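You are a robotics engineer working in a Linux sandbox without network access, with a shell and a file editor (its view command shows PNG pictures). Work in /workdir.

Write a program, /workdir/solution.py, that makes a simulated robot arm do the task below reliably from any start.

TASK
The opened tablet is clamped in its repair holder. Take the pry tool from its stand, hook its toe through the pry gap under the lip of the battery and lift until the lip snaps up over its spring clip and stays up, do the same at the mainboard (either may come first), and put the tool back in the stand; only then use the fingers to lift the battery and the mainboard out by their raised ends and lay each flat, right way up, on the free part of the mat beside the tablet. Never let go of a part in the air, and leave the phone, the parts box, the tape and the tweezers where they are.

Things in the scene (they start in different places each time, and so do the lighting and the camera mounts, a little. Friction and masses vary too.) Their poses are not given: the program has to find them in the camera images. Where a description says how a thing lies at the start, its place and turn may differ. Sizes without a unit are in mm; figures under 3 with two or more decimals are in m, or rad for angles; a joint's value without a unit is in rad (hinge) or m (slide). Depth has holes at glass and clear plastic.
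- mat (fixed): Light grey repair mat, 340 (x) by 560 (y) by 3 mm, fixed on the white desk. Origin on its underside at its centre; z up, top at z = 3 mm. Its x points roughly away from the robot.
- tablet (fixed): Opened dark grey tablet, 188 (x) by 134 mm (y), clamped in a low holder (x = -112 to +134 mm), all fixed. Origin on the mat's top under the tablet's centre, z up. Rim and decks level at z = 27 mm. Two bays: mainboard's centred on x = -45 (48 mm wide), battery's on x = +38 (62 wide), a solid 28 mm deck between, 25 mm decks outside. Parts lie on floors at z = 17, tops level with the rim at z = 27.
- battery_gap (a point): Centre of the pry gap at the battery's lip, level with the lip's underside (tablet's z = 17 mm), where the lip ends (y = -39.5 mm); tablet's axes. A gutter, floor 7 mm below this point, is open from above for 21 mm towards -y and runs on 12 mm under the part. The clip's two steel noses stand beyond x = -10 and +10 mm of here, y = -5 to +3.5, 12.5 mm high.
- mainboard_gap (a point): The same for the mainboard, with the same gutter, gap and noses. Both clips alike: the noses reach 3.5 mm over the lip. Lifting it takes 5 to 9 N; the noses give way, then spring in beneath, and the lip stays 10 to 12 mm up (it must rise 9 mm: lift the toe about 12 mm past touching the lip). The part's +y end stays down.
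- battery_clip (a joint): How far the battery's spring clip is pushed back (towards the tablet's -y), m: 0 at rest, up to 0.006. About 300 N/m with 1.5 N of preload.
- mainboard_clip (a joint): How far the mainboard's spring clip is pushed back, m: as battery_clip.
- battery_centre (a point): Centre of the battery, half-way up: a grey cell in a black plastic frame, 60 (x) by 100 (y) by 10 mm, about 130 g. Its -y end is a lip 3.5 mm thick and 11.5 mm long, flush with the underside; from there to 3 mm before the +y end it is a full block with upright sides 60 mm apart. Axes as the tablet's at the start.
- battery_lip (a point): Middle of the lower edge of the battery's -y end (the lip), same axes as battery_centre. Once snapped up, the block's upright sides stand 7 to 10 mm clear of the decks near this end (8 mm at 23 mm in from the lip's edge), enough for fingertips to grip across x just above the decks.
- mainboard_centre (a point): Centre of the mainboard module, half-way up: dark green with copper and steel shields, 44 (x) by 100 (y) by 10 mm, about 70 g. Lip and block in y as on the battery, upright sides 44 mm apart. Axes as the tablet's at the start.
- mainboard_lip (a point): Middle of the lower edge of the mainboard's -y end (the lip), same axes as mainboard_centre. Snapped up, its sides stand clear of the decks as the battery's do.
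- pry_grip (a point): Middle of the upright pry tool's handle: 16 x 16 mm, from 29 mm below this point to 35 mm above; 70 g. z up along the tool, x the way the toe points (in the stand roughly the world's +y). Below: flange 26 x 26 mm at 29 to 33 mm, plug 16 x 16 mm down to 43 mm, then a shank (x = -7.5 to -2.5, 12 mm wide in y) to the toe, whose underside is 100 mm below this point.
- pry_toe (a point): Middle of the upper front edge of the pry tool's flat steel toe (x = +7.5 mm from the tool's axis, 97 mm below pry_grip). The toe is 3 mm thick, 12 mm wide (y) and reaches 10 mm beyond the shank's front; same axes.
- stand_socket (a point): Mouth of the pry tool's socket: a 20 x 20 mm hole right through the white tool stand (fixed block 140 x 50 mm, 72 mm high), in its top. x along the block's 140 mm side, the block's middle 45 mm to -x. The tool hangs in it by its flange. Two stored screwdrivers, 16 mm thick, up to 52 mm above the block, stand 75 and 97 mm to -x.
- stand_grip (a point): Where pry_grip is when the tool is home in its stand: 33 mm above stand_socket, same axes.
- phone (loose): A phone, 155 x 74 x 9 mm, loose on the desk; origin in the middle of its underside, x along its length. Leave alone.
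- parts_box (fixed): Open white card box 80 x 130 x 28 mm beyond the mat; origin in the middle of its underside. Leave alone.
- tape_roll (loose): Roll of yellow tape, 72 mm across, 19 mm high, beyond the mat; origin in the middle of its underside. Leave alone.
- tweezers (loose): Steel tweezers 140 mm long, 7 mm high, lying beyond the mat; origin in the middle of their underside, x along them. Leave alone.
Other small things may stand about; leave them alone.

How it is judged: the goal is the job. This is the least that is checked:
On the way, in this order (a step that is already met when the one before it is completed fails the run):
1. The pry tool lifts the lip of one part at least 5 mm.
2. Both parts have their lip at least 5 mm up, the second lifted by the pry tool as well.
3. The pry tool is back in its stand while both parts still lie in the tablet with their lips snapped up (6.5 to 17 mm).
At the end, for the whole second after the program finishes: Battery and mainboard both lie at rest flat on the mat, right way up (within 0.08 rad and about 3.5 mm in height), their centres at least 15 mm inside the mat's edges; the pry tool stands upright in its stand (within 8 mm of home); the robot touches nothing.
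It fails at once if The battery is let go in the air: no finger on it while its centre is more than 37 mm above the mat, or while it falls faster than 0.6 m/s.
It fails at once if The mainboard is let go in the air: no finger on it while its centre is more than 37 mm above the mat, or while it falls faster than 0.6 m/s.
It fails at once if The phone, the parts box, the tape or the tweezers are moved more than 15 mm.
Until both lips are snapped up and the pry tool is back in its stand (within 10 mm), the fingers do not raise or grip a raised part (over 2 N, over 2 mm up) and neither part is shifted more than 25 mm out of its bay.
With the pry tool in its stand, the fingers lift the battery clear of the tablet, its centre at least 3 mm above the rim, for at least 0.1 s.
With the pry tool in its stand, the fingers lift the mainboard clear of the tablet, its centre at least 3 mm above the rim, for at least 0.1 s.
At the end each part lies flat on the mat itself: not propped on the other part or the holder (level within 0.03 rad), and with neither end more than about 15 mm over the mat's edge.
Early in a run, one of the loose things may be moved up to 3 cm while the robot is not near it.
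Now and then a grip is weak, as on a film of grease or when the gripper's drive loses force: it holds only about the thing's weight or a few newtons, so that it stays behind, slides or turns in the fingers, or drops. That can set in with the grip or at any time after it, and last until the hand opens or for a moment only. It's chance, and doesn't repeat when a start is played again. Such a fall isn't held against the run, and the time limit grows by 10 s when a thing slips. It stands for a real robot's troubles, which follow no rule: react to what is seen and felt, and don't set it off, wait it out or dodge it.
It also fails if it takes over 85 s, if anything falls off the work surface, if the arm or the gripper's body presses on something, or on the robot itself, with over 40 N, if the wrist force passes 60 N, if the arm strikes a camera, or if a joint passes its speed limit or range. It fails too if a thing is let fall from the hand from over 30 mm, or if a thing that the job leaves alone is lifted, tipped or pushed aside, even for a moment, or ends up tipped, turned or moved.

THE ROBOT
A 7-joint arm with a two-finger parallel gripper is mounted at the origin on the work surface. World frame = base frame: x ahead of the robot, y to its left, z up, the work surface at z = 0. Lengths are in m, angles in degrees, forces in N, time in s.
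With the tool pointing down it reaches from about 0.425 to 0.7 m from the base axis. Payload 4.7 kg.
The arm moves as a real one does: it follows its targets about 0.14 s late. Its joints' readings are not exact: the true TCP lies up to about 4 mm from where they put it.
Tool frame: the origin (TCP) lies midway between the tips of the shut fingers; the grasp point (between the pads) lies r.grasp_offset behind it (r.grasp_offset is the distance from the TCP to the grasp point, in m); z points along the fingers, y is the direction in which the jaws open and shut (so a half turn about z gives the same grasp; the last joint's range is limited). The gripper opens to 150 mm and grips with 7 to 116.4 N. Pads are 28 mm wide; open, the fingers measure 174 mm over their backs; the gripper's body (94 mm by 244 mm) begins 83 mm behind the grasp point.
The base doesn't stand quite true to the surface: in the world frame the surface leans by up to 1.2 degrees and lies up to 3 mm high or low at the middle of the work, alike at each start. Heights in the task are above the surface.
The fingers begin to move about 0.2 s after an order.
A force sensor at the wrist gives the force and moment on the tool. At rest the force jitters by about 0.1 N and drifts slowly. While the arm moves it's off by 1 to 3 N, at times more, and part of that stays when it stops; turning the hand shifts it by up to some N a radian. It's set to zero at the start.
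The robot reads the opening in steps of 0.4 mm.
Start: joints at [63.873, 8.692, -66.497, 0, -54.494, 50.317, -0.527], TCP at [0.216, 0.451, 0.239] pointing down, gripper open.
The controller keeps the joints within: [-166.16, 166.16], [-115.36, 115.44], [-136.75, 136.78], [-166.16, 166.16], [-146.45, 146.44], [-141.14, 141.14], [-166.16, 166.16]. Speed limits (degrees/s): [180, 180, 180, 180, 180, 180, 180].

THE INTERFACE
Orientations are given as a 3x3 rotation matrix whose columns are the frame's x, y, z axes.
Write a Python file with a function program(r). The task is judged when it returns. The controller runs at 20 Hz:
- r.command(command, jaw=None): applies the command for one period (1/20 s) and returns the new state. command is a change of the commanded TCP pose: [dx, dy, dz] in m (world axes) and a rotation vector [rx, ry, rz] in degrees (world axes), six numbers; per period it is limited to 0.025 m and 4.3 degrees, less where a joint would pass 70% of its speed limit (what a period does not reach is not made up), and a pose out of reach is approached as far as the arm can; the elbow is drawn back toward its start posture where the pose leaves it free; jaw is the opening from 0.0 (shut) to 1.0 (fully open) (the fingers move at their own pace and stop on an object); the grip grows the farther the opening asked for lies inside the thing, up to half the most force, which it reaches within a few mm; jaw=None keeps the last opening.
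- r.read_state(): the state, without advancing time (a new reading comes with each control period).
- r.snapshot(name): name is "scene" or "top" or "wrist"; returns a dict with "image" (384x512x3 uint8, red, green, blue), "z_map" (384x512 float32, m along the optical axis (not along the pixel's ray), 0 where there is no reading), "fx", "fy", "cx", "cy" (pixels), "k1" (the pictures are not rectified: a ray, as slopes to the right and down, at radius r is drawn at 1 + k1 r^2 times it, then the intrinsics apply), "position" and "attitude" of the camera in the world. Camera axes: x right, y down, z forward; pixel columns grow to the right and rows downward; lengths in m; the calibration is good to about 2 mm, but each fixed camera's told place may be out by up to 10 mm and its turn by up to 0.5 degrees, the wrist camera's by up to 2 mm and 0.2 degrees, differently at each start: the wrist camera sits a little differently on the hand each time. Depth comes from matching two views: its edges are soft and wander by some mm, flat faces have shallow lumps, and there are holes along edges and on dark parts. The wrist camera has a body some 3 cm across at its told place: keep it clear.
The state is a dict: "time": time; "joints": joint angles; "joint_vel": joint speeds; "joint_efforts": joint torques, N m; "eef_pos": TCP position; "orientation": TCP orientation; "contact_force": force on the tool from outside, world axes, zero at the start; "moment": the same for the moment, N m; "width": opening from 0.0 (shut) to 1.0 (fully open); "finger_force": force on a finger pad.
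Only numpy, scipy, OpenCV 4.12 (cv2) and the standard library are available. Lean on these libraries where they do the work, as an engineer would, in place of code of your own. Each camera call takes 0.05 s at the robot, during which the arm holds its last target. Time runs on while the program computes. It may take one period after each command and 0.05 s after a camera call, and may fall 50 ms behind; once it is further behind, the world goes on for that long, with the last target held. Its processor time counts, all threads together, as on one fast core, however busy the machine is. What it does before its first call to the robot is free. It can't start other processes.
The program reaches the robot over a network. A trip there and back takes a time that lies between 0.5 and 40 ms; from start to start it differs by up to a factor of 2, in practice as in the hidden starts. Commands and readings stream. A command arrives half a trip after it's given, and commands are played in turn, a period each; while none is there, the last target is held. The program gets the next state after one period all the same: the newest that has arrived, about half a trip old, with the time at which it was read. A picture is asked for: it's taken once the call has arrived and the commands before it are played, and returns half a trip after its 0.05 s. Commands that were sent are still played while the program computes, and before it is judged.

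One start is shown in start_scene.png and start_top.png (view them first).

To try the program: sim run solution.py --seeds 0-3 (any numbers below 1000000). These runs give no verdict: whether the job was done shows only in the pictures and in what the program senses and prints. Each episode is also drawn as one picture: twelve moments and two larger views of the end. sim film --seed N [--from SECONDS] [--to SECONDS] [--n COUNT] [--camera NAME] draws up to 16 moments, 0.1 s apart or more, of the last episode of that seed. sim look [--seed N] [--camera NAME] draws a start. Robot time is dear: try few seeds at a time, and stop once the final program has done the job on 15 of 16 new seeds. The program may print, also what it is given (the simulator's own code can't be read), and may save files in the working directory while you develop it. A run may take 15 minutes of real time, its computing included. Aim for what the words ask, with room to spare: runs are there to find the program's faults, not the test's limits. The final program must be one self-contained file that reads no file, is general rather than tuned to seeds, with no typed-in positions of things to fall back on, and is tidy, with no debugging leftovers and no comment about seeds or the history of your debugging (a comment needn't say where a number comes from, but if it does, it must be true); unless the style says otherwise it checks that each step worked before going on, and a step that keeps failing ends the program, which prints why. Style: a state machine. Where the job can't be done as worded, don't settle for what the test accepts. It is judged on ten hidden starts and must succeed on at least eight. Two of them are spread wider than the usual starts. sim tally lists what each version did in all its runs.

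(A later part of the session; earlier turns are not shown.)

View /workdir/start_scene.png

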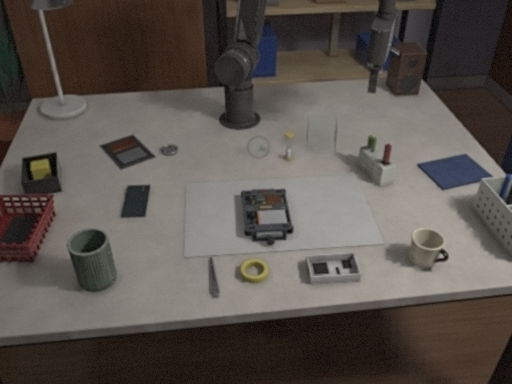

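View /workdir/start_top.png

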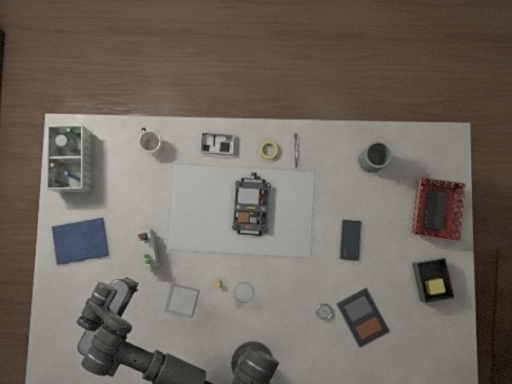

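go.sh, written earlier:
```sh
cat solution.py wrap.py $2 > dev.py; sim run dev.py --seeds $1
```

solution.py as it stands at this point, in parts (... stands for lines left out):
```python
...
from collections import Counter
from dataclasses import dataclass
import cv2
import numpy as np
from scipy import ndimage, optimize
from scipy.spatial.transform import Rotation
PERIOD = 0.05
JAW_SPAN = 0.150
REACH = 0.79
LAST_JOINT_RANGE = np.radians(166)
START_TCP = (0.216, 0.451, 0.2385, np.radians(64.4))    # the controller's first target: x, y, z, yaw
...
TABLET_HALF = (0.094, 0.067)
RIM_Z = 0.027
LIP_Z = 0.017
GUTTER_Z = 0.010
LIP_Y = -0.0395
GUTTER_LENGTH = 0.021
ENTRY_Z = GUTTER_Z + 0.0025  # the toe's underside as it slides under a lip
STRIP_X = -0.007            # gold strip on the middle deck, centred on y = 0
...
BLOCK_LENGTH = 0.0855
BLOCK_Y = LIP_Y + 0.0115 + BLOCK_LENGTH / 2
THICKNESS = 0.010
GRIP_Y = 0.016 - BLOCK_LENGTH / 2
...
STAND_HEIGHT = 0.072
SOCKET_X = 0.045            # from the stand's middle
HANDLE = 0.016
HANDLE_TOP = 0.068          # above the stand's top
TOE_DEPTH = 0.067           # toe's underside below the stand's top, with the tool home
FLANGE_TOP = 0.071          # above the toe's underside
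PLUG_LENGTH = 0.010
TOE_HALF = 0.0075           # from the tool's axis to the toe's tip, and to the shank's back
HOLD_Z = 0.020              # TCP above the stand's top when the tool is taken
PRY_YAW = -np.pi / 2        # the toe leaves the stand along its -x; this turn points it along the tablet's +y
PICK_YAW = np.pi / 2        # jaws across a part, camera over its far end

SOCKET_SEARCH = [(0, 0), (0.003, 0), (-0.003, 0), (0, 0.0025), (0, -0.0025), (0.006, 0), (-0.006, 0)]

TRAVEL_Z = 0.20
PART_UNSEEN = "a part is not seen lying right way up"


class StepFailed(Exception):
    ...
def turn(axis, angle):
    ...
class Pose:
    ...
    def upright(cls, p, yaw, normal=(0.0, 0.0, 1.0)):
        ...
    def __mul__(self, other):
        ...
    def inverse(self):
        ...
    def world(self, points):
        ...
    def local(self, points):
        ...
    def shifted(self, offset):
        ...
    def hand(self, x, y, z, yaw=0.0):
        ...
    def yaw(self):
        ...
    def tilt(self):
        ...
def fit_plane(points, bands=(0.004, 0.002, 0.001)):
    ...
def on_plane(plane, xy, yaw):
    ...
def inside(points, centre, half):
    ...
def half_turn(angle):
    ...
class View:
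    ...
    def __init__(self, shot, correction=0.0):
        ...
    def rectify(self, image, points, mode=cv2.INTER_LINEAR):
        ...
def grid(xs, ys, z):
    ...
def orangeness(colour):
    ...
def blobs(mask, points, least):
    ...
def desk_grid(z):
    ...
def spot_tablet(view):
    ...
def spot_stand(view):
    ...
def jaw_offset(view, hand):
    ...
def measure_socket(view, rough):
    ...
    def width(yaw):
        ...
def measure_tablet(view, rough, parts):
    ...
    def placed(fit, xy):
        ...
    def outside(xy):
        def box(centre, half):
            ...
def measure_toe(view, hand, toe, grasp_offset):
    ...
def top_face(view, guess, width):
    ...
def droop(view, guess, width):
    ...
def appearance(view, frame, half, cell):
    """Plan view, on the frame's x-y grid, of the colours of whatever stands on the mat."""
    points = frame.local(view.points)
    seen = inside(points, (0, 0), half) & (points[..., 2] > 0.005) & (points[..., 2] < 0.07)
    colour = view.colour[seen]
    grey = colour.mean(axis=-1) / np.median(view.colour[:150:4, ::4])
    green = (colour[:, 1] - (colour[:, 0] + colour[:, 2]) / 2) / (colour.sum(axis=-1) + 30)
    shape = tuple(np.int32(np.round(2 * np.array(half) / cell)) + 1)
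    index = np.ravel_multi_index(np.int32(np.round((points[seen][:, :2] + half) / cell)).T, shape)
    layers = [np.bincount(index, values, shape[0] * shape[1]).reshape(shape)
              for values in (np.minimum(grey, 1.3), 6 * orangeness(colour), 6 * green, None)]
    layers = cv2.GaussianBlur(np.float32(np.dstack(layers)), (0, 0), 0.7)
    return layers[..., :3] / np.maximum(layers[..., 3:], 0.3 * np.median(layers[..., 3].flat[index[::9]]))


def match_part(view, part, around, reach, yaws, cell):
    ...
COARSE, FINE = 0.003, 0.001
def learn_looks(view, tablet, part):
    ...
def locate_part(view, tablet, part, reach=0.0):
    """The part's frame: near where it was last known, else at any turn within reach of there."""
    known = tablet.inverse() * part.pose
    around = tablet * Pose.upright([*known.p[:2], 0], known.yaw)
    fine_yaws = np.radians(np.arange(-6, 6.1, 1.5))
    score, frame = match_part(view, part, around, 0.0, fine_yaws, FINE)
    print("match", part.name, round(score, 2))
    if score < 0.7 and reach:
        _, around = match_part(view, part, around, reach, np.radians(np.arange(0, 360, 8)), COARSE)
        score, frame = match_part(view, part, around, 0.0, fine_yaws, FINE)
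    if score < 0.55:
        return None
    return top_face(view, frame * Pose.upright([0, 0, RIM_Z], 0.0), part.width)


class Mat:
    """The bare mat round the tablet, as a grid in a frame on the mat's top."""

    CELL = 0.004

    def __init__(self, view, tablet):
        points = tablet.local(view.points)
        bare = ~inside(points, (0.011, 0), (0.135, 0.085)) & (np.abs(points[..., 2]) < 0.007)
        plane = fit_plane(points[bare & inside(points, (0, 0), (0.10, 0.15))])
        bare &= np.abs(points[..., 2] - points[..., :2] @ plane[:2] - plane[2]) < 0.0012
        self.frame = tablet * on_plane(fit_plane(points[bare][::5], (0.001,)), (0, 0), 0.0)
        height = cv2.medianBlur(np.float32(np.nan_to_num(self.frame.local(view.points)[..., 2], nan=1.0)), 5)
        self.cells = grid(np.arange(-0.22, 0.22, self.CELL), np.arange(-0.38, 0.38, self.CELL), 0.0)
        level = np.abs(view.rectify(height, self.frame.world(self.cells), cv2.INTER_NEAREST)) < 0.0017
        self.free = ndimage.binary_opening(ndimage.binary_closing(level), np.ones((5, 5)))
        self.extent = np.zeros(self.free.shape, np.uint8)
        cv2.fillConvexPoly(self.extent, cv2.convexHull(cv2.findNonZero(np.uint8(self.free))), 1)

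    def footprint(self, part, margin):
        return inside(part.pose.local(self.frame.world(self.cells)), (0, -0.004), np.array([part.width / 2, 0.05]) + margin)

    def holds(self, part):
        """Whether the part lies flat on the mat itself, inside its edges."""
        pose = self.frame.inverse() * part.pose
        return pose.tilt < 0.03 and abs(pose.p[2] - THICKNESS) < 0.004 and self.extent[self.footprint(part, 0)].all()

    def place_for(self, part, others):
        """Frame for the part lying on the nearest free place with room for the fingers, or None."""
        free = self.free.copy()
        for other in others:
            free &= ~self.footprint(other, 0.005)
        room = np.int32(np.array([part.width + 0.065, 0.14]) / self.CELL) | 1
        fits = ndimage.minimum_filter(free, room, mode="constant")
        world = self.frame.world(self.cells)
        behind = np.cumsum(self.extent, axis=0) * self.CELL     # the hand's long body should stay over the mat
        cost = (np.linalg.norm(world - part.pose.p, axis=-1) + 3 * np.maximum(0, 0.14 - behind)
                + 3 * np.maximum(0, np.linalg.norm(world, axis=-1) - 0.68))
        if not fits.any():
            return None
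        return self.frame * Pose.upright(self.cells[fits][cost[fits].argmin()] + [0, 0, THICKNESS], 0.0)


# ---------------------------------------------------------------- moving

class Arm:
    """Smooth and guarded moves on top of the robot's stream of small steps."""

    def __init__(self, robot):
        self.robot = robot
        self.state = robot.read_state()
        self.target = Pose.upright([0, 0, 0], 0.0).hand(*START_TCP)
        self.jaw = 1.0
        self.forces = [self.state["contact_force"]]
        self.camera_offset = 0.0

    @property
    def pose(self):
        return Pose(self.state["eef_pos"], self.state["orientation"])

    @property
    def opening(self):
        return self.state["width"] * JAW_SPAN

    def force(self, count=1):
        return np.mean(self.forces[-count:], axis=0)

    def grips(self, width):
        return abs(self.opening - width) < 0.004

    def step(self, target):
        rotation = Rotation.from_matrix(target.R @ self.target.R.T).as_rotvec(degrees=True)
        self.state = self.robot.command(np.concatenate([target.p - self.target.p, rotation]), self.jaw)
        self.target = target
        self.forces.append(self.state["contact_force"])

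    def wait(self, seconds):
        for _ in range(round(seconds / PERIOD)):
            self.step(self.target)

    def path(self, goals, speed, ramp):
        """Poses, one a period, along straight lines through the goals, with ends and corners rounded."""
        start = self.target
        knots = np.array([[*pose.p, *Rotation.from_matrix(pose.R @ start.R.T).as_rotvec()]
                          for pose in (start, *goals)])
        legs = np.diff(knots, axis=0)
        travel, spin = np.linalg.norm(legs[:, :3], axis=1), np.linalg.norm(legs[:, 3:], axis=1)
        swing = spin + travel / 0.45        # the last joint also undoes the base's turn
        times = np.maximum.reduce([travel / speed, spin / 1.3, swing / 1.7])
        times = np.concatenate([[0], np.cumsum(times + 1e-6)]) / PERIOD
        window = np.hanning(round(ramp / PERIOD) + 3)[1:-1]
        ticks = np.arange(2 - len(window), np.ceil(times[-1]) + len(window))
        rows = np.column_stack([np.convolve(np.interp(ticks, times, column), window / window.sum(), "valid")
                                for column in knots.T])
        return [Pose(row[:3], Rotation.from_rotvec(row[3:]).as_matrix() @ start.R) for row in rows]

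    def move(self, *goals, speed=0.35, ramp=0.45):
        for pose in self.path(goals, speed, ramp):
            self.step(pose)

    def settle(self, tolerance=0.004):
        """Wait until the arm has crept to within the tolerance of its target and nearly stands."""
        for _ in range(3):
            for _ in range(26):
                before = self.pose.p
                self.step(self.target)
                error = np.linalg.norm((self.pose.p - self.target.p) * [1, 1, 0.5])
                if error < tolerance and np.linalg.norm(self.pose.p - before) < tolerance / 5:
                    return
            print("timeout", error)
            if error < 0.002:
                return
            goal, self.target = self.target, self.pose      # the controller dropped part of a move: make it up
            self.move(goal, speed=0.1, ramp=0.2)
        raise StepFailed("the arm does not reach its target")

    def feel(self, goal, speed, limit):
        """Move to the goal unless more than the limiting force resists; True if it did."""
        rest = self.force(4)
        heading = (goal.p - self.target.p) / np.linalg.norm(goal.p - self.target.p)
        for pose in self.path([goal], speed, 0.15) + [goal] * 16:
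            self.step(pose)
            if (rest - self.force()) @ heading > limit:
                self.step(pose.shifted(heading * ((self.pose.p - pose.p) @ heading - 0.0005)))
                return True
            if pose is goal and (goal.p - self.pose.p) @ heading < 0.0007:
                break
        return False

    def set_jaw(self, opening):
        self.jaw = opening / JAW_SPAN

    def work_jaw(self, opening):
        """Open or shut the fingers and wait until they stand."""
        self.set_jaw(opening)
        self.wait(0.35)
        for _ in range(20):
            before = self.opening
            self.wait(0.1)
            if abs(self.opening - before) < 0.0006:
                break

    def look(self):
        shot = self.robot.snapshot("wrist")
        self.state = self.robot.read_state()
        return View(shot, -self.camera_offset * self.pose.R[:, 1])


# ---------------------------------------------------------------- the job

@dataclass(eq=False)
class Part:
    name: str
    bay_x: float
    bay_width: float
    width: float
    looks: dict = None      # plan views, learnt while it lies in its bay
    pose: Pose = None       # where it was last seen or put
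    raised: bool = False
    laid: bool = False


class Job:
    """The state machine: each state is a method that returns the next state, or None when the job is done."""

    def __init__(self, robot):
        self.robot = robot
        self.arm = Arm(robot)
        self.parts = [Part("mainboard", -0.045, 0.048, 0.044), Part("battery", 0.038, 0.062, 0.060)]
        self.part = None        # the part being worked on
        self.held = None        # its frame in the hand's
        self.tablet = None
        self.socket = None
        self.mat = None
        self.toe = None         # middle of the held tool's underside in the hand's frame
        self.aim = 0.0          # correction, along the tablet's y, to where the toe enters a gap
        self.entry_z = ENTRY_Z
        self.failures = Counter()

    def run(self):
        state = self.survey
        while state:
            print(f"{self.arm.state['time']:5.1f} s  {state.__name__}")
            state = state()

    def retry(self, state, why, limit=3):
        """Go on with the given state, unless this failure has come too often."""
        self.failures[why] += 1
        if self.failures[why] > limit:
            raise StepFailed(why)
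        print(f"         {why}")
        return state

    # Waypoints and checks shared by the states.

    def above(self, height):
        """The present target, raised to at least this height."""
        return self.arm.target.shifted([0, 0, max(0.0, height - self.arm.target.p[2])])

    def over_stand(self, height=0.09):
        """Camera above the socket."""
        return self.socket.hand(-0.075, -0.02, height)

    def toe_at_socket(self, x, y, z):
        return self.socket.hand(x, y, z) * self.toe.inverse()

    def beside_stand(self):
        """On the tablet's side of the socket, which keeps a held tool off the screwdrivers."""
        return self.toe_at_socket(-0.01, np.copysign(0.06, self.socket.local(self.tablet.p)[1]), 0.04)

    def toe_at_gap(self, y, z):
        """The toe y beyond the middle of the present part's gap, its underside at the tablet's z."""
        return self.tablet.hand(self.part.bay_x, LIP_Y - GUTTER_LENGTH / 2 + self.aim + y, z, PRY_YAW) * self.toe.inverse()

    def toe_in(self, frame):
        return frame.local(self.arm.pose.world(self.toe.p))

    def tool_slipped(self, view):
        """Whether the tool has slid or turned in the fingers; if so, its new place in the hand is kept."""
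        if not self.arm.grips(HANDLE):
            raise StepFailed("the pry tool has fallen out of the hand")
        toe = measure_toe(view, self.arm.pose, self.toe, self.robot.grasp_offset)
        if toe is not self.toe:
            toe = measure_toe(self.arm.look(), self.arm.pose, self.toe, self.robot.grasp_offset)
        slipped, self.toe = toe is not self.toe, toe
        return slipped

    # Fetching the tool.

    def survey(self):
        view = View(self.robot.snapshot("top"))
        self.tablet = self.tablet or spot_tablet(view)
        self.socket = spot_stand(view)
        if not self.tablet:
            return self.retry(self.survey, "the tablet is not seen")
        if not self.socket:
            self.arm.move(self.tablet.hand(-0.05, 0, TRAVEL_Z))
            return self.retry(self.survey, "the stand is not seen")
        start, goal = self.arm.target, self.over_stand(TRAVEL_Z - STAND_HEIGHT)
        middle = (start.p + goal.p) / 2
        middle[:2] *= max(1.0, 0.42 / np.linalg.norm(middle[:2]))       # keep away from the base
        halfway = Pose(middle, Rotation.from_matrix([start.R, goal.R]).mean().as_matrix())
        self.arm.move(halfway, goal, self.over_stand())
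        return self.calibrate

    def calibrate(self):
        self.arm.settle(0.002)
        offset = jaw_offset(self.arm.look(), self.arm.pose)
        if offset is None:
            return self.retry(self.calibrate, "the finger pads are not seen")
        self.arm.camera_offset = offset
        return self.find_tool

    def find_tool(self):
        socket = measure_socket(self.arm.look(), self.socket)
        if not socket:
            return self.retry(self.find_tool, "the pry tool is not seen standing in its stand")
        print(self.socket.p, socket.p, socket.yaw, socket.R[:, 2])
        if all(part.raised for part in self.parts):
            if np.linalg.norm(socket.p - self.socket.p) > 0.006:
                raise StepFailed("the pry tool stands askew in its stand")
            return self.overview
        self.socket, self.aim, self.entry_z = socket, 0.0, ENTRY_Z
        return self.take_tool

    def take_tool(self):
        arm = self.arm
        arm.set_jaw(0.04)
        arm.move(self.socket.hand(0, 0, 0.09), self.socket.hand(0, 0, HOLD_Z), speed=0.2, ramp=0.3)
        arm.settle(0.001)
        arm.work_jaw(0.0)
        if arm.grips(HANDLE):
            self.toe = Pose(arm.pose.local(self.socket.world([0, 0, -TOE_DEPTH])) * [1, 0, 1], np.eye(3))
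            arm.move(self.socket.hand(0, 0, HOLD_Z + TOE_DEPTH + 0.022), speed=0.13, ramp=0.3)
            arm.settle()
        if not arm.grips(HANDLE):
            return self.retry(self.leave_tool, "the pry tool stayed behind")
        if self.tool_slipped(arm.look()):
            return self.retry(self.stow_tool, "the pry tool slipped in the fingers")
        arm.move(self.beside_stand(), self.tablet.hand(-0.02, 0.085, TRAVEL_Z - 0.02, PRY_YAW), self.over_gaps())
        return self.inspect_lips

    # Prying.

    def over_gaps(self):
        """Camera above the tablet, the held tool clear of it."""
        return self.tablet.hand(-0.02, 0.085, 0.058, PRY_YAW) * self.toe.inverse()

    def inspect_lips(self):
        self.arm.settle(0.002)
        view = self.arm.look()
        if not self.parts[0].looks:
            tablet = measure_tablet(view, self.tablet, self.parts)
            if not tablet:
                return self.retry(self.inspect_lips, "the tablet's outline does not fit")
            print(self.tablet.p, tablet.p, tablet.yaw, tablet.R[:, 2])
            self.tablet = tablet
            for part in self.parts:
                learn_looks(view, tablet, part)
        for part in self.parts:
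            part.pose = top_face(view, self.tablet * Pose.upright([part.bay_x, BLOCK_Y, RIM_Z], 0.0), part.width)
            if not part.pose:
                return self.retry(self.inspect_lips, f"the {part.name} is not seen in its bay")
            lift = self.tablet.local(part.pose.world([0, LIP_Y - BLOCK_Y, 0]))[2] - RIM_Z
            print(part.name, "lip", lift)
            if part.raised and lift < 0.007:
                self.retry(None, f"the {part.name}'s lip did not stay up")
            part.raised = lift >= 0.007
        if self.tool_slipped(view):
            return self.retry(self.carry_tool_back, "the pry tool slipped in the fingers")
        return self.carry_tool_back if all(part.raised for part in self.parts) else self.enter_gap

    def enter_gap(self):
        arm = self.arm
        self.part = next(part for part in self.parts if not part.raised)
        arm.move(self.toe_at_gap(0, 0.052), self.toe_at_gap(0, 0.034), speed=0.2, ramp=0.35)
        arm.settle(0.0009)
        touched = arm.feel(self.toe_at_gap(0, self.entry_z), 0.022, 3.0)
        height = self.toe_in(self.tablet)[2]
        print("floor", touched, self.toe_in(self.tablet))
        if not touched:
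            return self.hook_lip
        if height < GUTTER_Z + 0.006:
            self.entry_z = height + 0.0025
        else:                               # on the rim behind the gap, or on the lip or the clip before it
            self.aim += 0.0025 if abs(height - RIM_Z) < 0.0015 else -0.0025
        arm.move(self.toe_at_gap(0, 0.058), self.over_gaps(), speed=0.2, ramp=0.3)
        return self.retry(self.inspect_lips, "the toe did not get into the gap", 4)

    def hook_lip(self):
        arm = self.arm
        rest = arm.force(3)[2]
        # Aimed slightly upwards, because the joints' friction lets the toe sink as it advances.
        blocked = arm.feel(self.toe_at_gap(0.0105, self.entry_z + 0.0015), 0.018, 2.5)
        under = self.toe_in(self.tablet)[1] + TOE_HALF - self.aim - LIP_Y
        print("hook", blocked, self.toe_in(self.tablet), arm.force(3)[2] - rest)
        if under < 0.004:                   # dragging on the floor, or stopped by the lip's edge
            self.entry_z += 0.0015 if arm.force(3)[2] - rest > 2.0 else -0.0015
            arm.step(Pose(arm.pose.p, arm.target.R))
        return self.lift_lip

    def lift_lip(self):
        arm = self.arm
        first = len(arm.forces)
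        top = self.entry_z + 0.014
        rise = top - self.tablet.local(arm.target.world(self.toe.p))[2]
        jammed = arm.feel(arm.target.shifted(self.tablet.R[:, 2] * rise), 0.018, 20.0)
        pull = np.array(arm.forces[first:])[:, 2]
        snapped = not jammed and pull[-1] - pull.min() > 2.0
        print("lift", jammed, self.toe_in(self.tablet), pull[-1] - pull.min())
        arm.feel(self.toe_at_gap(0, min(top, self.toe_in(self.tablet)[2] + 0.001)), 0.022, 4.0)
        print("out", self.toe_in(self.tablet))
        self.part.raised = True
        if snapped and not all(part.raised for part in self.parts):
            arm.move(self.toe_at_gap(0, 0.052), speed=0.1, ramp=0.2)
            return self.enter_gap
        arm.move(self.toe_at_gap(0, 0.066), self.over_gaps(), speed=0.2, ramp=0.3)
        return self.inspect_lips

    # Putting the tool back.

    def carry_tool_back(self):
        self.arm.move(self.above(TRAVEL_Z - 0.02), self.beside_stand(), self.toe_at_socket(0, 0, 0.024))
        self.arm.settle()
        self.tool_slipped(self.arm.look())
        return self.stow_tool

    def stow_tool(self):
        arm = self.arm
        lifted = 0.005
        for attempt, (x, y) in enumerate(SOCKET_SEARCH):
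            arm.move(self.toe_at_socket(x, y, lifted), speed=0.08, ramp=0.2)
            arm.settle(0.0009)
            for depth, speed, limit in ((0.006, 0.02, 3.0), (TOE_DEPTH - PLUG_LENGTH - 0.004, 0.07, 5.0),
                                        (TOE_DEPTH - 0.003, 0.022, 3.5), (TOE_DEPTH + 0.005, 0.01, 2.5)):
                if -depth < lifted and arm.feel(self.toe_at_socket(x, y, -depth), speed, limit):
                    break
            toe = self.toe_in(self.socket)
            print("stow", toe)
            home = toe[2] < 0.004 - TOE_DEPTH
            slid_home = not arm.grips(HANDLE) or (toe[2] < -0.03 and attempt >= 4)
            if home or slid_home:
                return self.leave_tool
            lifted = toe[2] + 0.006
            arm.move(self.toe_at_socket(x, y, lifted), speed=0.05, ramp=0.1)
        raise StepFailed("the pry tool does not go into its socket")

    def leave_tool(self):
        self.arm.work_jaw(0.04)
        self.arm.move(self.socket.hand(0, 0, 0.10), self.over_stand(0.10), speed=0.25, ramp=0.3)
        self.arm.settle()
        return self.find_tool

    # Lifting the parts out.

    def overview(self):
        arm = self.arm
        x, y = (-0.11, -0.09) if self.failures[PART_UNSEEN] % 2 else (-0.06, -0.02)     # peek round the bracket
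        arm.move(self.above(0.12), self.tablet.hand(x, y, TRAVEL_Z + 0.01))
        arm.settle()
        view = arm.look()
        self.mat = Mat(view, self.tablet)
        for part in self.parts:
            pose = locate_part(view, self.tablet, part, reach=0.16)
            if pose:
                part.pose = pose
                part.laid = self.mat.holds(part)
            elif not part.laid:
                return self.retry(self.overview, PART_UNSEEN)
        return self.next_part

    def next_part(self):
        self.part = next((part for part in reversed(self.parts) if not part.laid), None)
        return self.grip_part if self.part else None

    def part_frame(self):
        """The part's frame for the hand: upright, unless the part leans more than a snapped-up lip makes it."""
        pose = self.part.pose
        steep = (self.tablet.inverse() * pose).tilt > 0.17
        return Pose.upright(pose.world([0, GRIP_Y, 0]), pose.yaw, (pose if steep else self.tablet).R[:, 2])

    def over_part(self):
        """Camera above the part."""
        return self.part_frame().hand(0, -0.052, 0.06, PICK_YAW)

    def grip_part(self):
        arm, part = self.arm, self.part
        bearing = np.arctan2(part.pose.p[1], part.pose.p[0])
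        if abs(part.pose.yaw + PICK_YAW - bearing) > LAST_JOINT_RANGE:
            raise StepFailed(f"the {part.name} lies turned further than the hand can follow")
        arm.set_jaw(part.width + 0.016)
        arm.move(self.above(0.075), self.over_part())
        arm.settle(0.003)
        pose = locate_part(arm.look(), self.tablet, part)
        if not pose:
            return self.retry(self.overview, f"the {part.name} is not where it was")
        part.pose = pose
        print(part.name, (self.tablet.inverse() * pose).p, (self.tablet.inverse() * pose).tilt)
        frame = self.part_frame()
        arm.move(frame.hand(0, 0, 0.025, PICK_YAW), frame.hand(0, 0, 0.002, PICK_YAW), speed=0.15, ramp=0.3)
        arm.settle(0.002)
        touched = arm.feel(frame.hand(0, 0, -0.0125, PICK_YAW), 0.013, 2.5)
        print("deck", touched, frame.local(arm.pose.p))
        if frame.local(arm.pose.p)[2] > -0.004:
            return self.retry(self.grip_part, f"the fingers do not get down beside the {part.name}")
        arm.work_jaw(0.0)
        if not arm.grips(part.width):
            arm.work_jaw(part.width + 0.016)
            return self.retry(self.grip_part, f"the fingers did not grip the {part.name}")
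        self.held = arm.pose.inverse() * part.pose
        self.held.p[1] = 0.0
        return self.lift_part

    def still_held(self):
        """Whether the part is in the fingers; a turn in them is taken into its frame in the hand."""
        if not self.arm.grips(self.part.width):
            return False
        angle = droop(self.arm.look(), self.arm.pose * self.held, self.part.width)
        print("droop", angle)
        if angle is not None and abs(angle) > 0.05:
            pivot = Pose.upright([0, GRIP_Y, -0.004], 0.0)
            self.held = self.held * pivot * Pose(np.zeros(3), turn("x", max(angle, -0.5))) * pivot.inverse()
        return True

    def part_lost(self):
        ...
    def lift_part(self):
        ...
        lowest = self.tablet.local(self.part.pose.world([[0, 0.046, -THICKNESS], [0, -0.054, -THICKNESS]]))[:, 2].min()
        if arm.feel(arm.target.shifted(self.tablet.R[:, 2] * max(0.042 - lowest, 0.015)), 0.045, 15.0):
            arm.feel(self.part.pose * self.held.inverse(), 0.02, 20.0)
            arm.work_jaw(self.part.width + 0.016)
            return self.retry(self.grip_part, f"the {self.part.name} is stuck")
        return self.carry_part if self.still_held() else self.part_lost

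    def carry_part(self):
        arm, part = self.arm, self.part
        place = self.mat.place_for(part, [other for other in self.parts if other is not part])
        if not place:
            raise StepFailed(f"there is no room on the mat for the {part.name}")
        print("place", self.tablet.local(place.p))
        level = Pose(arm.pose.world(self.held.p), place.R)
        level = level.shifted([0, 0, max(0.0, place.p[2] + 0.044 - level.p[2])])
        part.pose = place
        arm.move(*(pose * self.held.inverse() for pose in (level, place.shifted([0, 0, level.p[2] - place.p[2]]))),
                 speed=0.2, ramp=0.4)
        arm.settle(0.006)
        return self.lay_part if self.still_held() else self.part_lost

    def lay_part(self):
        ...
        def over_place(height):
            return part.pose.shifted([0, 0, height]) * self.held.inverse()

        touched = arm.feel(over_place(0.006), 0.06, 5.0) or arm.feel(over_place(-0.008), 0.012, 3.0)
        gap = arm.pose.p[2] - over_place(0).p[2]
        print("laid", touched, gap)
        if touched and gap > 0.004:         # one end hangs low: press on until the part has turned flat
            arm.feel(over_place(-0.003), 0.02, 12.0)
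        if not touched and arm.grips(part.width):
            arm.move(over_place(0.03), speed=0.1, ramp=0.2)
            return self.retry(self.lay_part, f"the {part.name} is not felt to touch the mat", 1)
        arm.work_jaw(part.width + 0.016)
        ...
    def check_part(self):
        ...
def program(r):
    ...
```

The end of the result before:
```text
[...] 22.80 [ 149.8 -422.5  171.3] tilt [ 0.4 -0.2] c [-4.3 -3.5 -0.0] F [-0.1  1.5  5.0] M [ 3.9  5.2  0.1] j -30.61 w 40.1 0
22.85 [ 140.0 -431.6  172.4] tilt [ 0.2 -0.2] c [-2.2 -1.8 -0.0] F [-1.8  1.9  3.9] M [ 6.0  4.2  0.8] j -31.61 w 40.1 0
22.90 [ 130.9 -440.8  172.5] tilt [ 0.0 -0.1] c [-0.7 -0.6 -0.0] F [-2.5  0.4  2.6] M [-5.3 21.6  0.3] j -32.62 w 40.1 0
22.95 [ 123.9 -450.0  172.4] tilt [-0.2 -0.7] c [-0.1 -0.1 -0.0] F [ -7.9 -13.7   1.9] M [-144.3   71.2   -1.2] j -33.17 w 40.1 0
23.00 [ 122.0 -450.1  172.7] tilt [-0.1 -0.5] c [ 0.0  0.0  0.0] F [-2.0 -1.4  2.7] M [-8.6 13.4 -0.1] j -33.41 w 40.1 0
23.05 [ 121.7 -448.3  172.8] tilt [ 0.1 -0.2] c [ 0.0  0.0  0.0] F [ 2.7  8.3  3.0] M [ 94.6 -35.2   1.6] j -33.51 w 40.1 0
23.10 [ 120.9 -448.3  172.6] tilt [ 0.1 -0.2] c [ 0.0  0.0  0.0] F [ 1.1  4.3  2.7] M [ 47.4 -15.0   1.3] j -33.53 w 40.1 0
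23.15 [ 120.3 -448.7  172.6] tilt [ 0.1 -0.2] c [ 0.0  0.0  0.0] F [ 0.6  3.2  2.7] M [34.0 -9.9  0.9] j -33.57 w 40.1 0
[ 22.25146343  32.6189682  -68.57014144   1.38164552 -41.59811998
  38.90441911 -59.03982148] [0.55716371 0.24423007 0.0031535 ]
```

```bash
cd /workdir; python3 - <<'E'
s=open('solution.py').read()
def rep(a,b):
    global s
    assert s.count(a)==1,a
    s=s.replace(a,b)
def between(a,b,new):
    global s
    i=s.index(a); j=s.index(b,i); s=s[:i]+new+s[j:]
between("    def settle(","    def feel(",'''    def settle(self, tolerance=0.004):
        """Wait until the arm is within the tolerance of its target and its drift keeps it there.

        The base joint floats in its play for a while after a stop, so a few mm may remain when the wait ends.
        """
        for _ in range(3):
            trail = [self.pose.p] * 2
            for _ in range(32):
                self.step(self.target)
                trail.append(self.pose.p)
                error = trail[-1] - self.target.p
                ahead = error + 4 * (trail[-1] - trail[-3])
                if np.linalg.norm(np.array([error, ahead]) * [1, 1, 0.5], axis=1).max() < tolerance:
                    return
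            print("timeout", error)
            if np.linalg.norm(error) < 0.005:
                return
            goal, self.target = self.target, self.pose      # the controller dropped part of a move: make it up
            self.move(goal, speed=0.1)
        raise StepFailed("the arm does not reach its target")

''')
rep("def move(self, *goals, speed=0.35, ramp=0.45):","def move(self, *goals, speed=0.38, ramp=0.6):")
rep('''    def force(self, count=1):''','''    @property
    def firm(self):
        return self.state["finger_force"] > 20.0

    def force(self, count=1):''')
rep('''    return layers[..., :3] / np.maximum(layers[..., 3:], 0.3 * np.median(layers[..., 3].flat[index[::9]]))''','''    pixels_per_cell = (cell * view.matrix[0, 0] / frame.local(view.camera.p)[2]) ** 2
    return layers[..., :3] / np.maximum(layers[..., 3:], np.float32(0.3 * pixels_per_cell))''')
between("SOCKET_SEARCH =","\nTRAVEL_Z","TOE_PLAY = (0.0025, 0.004)  # in the socket, along the stand's x and y\nPLUG_PLAY = (0.002, 0.002)\n")
rep('''# ---------------------------------------------------------------- the job
''','''# ---------------------------------------------------------------- the job

class SocketSearch:
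    """Belief about where the socket lies round its measured place, narrowed each time the tool is blocked."""

    def __init__(self):
        axis = np.linspace(-0.01, 0.01, 41)
        self.cells = grid(axis, axis, 0.0)[..., :2]
        self.belief = 1 / (1 + (self.cells ** 2).sum(axis=-1) / 0.002 ** 2) ** 2

    def best(self):
        return self.cells.reshape(-1, 2)[ndimage.uniform_filter(self.belief, 5).argmax()]

    def rule_out(self, place, play):
        self.belief[inside(self.cells, place, np.array(play) - 0.0004)] *= 0.02

''')
rep("        self.socket = None\n","        self.socket = None\n        self.handle = None      # like the socket's frame, but under where the tool now stands\n")
rep("        self.failures = Counter()","        self.grip_z = -0.0125   # fingertips in the part's frame; below the decks until those have been felt\n        self.failures = Counter()")
between("    def find_tool(","    # Prying.",'''    def find_tool(self):
        handle = measure_socket(self.arm.look(), self.socket)
        if not handle:
            return self.retry(self.find_tool, "the pry tool is not seen standing in its stand")
        print(self.socket.p, handle.p, handle.yaw, handle.R[:, 2])
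        if not self.handle:
            self.socket = handle
        self.handle = Pose(handle.p, self.socket.R)
        if np.linalg.norm(self.handle.p - self.socket.p) > 0.006:
            raise StepFailed("the pry tool stands askew in its stand")
        return self.overview if all(part.raised for part in self.parts) else self.take_tool

    def take_tool(self):
        arm = self.arm
        self.aim, self.entry_z = 0.0, ENTRY_Z
        arm.set_jaw(0.04)
        arm.move(self.handle.hand(0, 0, 0.085), self.handle.hand(0, 0, HOLD_Z), speed=0.2, ramp=0.5)
        arm.settle(0.002)
        arm.work_jaw(0.0)
        if not (arm.grips(HANDLE) and arm.firm):
            return self.retry(self.leave_tool, "the fingers did not get a firm grip on the pry tool")
        self.toe = Pose(arm.pose.local(self.handle.world([0, 0, -TOE_DEPTH])) * [1, 0, 1], np.eye(3))
        arm.move(self.toe_at_socket(0, 0, 0.022), speed=0.13, ramp=0.3)
        arm.settle()
        if not arm.grips(HANDLE):
            return self.retry(self.leave_tool, "the pry tool stayed behind")
        if self.tool_slipped(arm.look()):
            return self.retry(self.stow_tool, "the pry tool slipped in the fingers")
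        arm.move(self.beside_stand(), self.tablet.hand(-0.02, 0.085, TRAVEL_Z - 0.02, PRY_YAW), self.over_gaps())
        return self.inspect_lips

''')
rep('''        """Whether the tool has slid or turned in the fingers; if so, its new place in the hand is kept."""''','''        """Whether the grip is weak or the tool has slid or turned in it; its new place in the hand is kept."""''')
rep("        return slipped\n","        return slipped or not self.arm.firm\n")
rep('''        arm.move(self.toe_at_gap(0, 0.052), self.toe_at_gap(0, 0.034), speed=0.2, ramp=0.35)
        arm.settle(0.0009)
        touched = arm.feel(self.toe_at_gap(0, self.entry_z), 0.022, 3.0)
''','''        arm.move(self.toe_at_gap(0, 0.052), speed=0.2)
        touched = arm.feel(self.toe_at_gap(0, 0.033), 0.05, 6.0)
        if not touched:
            arm.settle(0.0012)
            touched = arm.feel(self.toe_at_gap(0, self.entry_z), 0.022, 3.0)
''')
s=s.replace("self.over_gaps(), speed=0.2, ramp=0.3)","self.over_gaps(), speed=0.22, ramp=0.45)")
rep("if snapped and not all(","if snapped and arm.firm and not all(")
between("    def carry_tool_back(","    # Lifting the parts out.",'''    def carry_tool_back(self):
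        pace = {} if self.arm.firm else {"speed": 0.25, "ramp": 1.0}
        self.arm.move(self.above(TRAVEL_Z - 0.02), self.beside_stand(), self.toe_at_socket(0, 0, 0.024), **pace)
        self.arm.settle()
        if self.arm.grips(HANDLE):
            self.tool_slipped(self.arm.look())
            return self.stow_tool
        raise StepFailed(TOOL_LOST)

    def stow_tool(self):
        arm = self.arm
        search = SocketSearch()
        # Toe height at each leg's end, speed, force limit, and whether a tight entry follows.
        legs = [(0.005, 0.05, 6.0, True), (-0.005, 0.022, 3.0, False),
                (PLUG_LENGTH + 0.004 - TOE_DEPTH, 0.07, 6.0, True),
                (0.003 - TOE_DEPTH, 0.022, 3.5, False), (-0.005 - TOE_DEPTH, 0.012, 2.5, False)]
        start = 0.024
        for attempt in range(7):
            x, y = search.best()
            if np.linalg.norm(self.toe_at_socket(x, y, start).p - arm.target.p) > 0.001:
                arm.move(self.toe_at_socket(x, y, start), speed=0.08, ramp=0.3)
            for height, speed, limit, tight in legs:
                if height < start:
                    if arm.feel(self.toe_at_socket(x, y, height), speed, limit):
                        break
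                    if tight:
                        arm.settle(0.001)
            toe = self.toe_in(self.socket)
            print("stow", toe)
            home = toe[2] < 0.004 - TOE_DEPTH
            slid_home = not arm.grips(HANDLE) or (toe[2] < -0.03 and attempt >= 4)
            if home or slid_home:
                return self.leave_tool
            search.rule_out(toe[:2], TOE_PLAY if toe[2] > -0.03 else PLUG_PLAY)
            start = toe[2] + 0.011
            arm.move(self.toe_at_socket(x, y, start), speed=0.08, ramp=0.1)
        raise StepFailed("the pry tool does not go into its socket")

    def leave_tool(self):
        self.arm.work_jaw(0.04)
        self.arm.move(self.socket.hand(0, 0, 0.10), self.over_stand(0.10), speed=0.25, ramp=0.45)
        self.arm.settle()
        return self.find_tool

''')
rep('''        if self.arm.grips(HANDLE):
            self.tool_slipped(self.arm.look())
            return self.stow_tool
        raise StepFailed(TOOL_LOST)
''','''        self.tool_slipped(self.arm.look())
        return self.stow_tool
''')
between("    def part_frame(","    def over_part(",'''    def part_frame(self):
        """The frame in which the part is gripped: at its raised end, and a little nearer upright than the part."""
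        pose = self.part.pose
        share = 0.08 / max((self.tablet.inverse() * pose).tilt, 0.08)
        return Pose.upright(pose.world([0, GRIP_Y, 0]), pose.yaw, (1 - share) * pose.R[:, 2] + share * self.tablet.R[:, 2])

''')
between("        arm.move(frame.hand(0, 0, 0.025","        self.held = arm",'''        arm.move(frame.hand(0, 0, 0.03, PICK_YAW), frame.hand(0, 0, 0.004, PICK_YAW), speed=0.15, ramp=0.5)
        arm.settle(0.002)
        if arm.feel(frame.hand(0, 0, self.grip_z, PICK_YAW), 0.016, 2.5):
            contact = frame.local(arm.pose.p)[2]
            print("deck", frame.local(arm.pose.p))
            if contact > -0.003:
                return self.retry(self.grip_part, f"the fingers do not get down beside the {part.name}")
            self.grip_z = contact + 0.001   # fingertips that press on the deck would jam as they shut
            arm.move(frame.hand(0, 0, contact + 0.011, PICK_YAW), speed=0.1, ramp=0.1)
            arm.wait(0.15)
            arm.move(frame.hand(0, 0, self.grip_z, PICK_YAW), speed=0.025, ramp=0.15)
        arm.work_jaw(0.0)
        print("grip", frame.local(arm.pose.p))
        if not (arm.grips(part.width) and arm.firm):
            arm.work_jaw(part.width + 0.016)
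            return self.retry(self.grip_part, f"the fingers did not get a firm grip on the {part.name}")
''')
between("    def still_held(","    def carry_part(",'''    def follow_droop(self):
        """Take a turn of the held part in the fingers into its frame in the hand, and return the angle."""
        angle = droop(self.arm.look(), self.arm.pose * self.held, self.part.width) or 0.0
        print("droop", angle)
        if abs(angle) > 0.05:
            pivot = Pose.upright([0, GRIP_Y, -0.004], 0.0)
            self.held = self.held * pivot * Pose(np.zeros(3), turn("x", max(angle, -0.5))) * pivot.inverse()
        return angle

    def lift_part(self):
        arm, part = self.arm, self.part
        taken = arm.target
        lowest = self.tablet.local(part.pose.world([[0, 0.046, -THICKNESS], [0, -0.054, -THICKNESS]]))[:, 2].min()
        stuck = arm.feel(taken.shifted(self.tablet.R[:, 2] * max(0.042 - lowest, 0.015)), 0.045, 15.0)
        if not stuck and arm.grips(part.width) and arm.firm and self.follow_droop() > -0.15:
            return self.carry_part
        if arm.grips(part.width):           # set it back down before letting go
            arm.feel(taken, 0.025, 15.0)
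        arm.work_jaw(part.width + 0.008)
        return self.retry(self.grip_part, f"the {part.name} did not come up with the fingers")

''')
rep('''                 speed=0.2, ramp=0.4)
        arm.settle(0.006)
        return self.lay_part if self.still_held() else self.part_lost
''','''                 speed=0.2, ramp=0.5)
        arm.settle(0.006)
        if not arm.grips(part.width):
            return self.retry(self.overview, f"the {part.name} slipped from the fingers")
        if abs(self.follow_droop()) > 0.05:
            arm.move(place.shifted([0, 0, 0.04]) * self.held.inverse(), speed=0.1, ramp=0.3)
        return self.lay_part
''')
rep('''        arm.work_jaw(part.width + 0.016)
        arm.move(arm.target.shifted([0, 0, 0.05]), self.over_part(), speed=0.2, ramp=0.3)''','''        arm.work_jaw(part.width + 0.007)    # only a little, in case a fingertip presses on the mat
        arm.move(arm.target.shifted([0, 0, 0.055]), self.over_part(), speed=0.2, ramp=0.45)''')
rep("arm.move(self.above(0.075), self.over_part())","arm.move(self.above(0.085), self.over_part())")
open('solution.py','w').write(s)
E
cat > t.sh <<'E'
echo "PLAN=$2" > plan.py; sh go.sh $1 "slip.py plan.py" | tee out.txt | grep -vE "^    (\[|match (mainb|batt)[a-z]* 0.9|floor False|out|.* lip 0.000)|drawn|1 run|next_part|printed|hook_lip|lift_lip|check_part|calibrate|survey"
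E
sh t.sh 7 "[('carry_part',1,8,30,5),('lift_part',3,1,40,3)]"; sh t.sh 9 "[('lift_lip',2,1,17,0.8),('carry_part',1,10,2,0.3)]"
```

```text
seed 7: ran (63.23 s, 0.43 s of it while the program computed)
  peaks (forces smoothed over 0.04 s; joint_speed as a share of its limit): {'wrist_N': 14.58, 'joint_speed': 0.52}
      3.7 s  find_tool
      3.8 s  take_tool
    toe [-0.0007  0.      0.0873] -0.0019 0.0875 78 42
      9.7 s  inspect_lips
    toe [-0.0007  0.      0.0873] -0.0026 0.0878 75 40
     10.4 s  enter_gap
    hook False [-0.0455 -0.0399  0.0131] -0.11850514189823169
    lift False [-0.0447 -0.0392  0.0261] 3.246762131535734
     17.0 s  enter_gap
    hook False [ 0.0372 -0.0399  0.013 ] -0.42639047833461663
    lift False [ 0.0383 -0.0396  0.0259] 4.41636290888654
     24.1 s  inspect_lips
    mainboard lip 0.011013861926436396
    battery lip 0.011167180940985202
    toe [-0.0007  0.      0.0873] -0.0028 0.0875 29 45
     24.5 s  carry_tool_back
    toe [-0.0007  0.      0.0873] -0.0005 0.0876 79 51
     27.6 s  stow_tool
    stow [ 0.0002  0.0001 -0.067 ]
     32.2 s  leave_tool
     34.0 s  find_tool
     34.1 s  overview
     36.2 s  grip_part
    battery [0.038  0.0148 0.0326] 0.11312259353886661
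    deck [ 0.0002 -0.0002 -0.0078]
    grip [ 0.0004 -0.0001 -0.0057]
     42.2 s  lift_part
    droop -0.002905054738898192
     43.3 s  carry_part
    place [0.04   0.148  0.0092]
             the battery slipped from the fingers
     44.7 s  overview
    match battery 0.0
     47.1 s  grip_part
    battery [0.0375 0.0225 0.0337] 0.10577997627637938
    deck [ 0.0001 -0.0001 -0.003 ]
             the fingers do not get down beside the battery
     51.5 s  grip_part
    battery [0.0375 0.0225 0.0336] 0.1071549209810375
    deck [ 0.      0.0003 -0.0029]
             the fingers do not get down beside the battery
     55.0 s  grip_part
    battery [0.0375 0.0225 0.0337] 0.10601845726676624
    deck [-0.0001  0.0003 -0.0029]
             the fingers do not get down beside the battery
     58.5 s  grip_part
    battery [0.0375 0.0225 0.0337] 0.10561359133284261
    deck [ 0.0001  0.0003 -0.003 ]
    Stopped: the fingers do not get down beside the battery.
    dump d/r_63677.pkl
seed 9: stopped at 105.01 s: out of time (105.01 s, 0.65 s of it while the program computed)
  peaks (forces smoothed over 0.04 s; joint_speed as a share of its limit): {'wrist_N': 9.6, 'joint_speed': 0.51}
      3.7 s  find_tool
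      3.7 s  take_tool
    toe [0.0003 0.     0.0869] 0.0014 0.0886 59 79
     10.0 s  inspect_lips
    toe [0.0003 0.     0.0869] 0.001 0.0861 37 76
     10.7 s  enter_gap
    hook False [-0.0456 -0.0398  0.0132] 0.6809617476123895
    lift False [-0.0449 -0.0396  0.0259] 3.1978894184018243
     17.6 s  enter_gap
    hook False [ 0.0373 -0.0395  0.013 ] -0.005352519057764793
    lift False [ 0.038  -0.0398  0.0258] 0.13837561615339578
     25.8 s  inspect_lips
    mainboard lip 0.01130999832097251
             the battery's lip did not stay up
    toe [0.0003 0.     0.0869] 0.0014 0.1011 74 86
    toe [0.0003 0.     0.0869] 0.0018 0.1014 67 84
             the pry tool slipped in the fingers
     26.1 s  carry_tool_back
    toe [0.0018 0.     0.1014] 0.0025 0.1012 75 87
     29.0 s  stow_tool
    stow [-0.0001  0.0001 -0.0674]
     33.4 s  leave_tool
     35.3 s  find_tool
     35.4 s  take_tool
    toe [0.0001 0.     0.0872] -0.0003 0.0884 61 90
     41.4 s  inspect_lips
    mainboard lip 0.011107774018123854
    toe [0.0001 0.     0.0872] -0.0012 0.0874 54 76
             the pry tool slipped in the fingers
     42.0 s  carry_tool_back
    toe [0.0001 0.     0.0872] -0.0002 0.0883 66 91
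     45.4 s  stow_tool
    stow [ 0.     -0.     -0.0715]
     50.1 s  leave_tool
     51.9 s  find_tool
     52.0 s  take_tool
    toe [-0.0004  0.      0.0872] -0.0012 0.0877 66 65
     57.9 s  inspect_lips
    mainboard lip 0.01108233338245181
    toe [-0.0004  0.      0.0872] -0.0015 0.0878 70 77
     58.6 s  enter_gap
    hook False [ 0.0375 -0.0394  0.0131] 0.1542467784117303
    lift False [ 0.0383 -0.0397  0.0258] 4.360297747453288
     66.1 s  inspect_lips
    mainboard lip 0.01114040638478107
    battery lip 0.01086564438558121
    toe [-0.0004  0.      0.0872] -0.004 0.0891 75 100
     66.3 s  carry_tool_back
    toe [-0.0004  0.      0.0872] -0.0034 0.0894 72 93
     69.3 s  stow_tool
    stow [0.0001 0.0001 0.0014]
    stow [-0.0035 -0.0003 -0.0651]
     75.2 s  leave_tool
     77.2 s  find_tool
     77.3 s  overview
     79.3 s  grip_part
    battery [0.038  0.0167 0.0325] 0.10458155986699323
    deck [ 0.0002 -0.     -0.0082]
    grip [ 0.0003  0.0001 -0.0049]
     85.2 s  lift_part
    droop -0.009421770249883244
     86.4 s  carry_part
    place [-0.0241  0.148   0.0098]
             the battery slipped from the fingers
     87.8 s  overview
    match battery 0.39
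     90.2 s  grip_part
    match battery 0.82
    battery [0.0054 0.1195 0.0217] 0.2819816279790311
    grip [ 0.      0.     -0.0072]
     96.2 s  lift_part
    droop -0.0022745074041260653
     97.5 s  carry_part
    place [-0.0961  0.176   0.0095]
    droop 0.003758190842183098
     99.0 s  lay_part
    laid True -0.0003048717373201641
    match battery 0.88
    102.8 s  grip_part
    mainboard [-0.045   0.0167  0.0321] 0.10387558428535136
    dump d/r_76837.pkl
```

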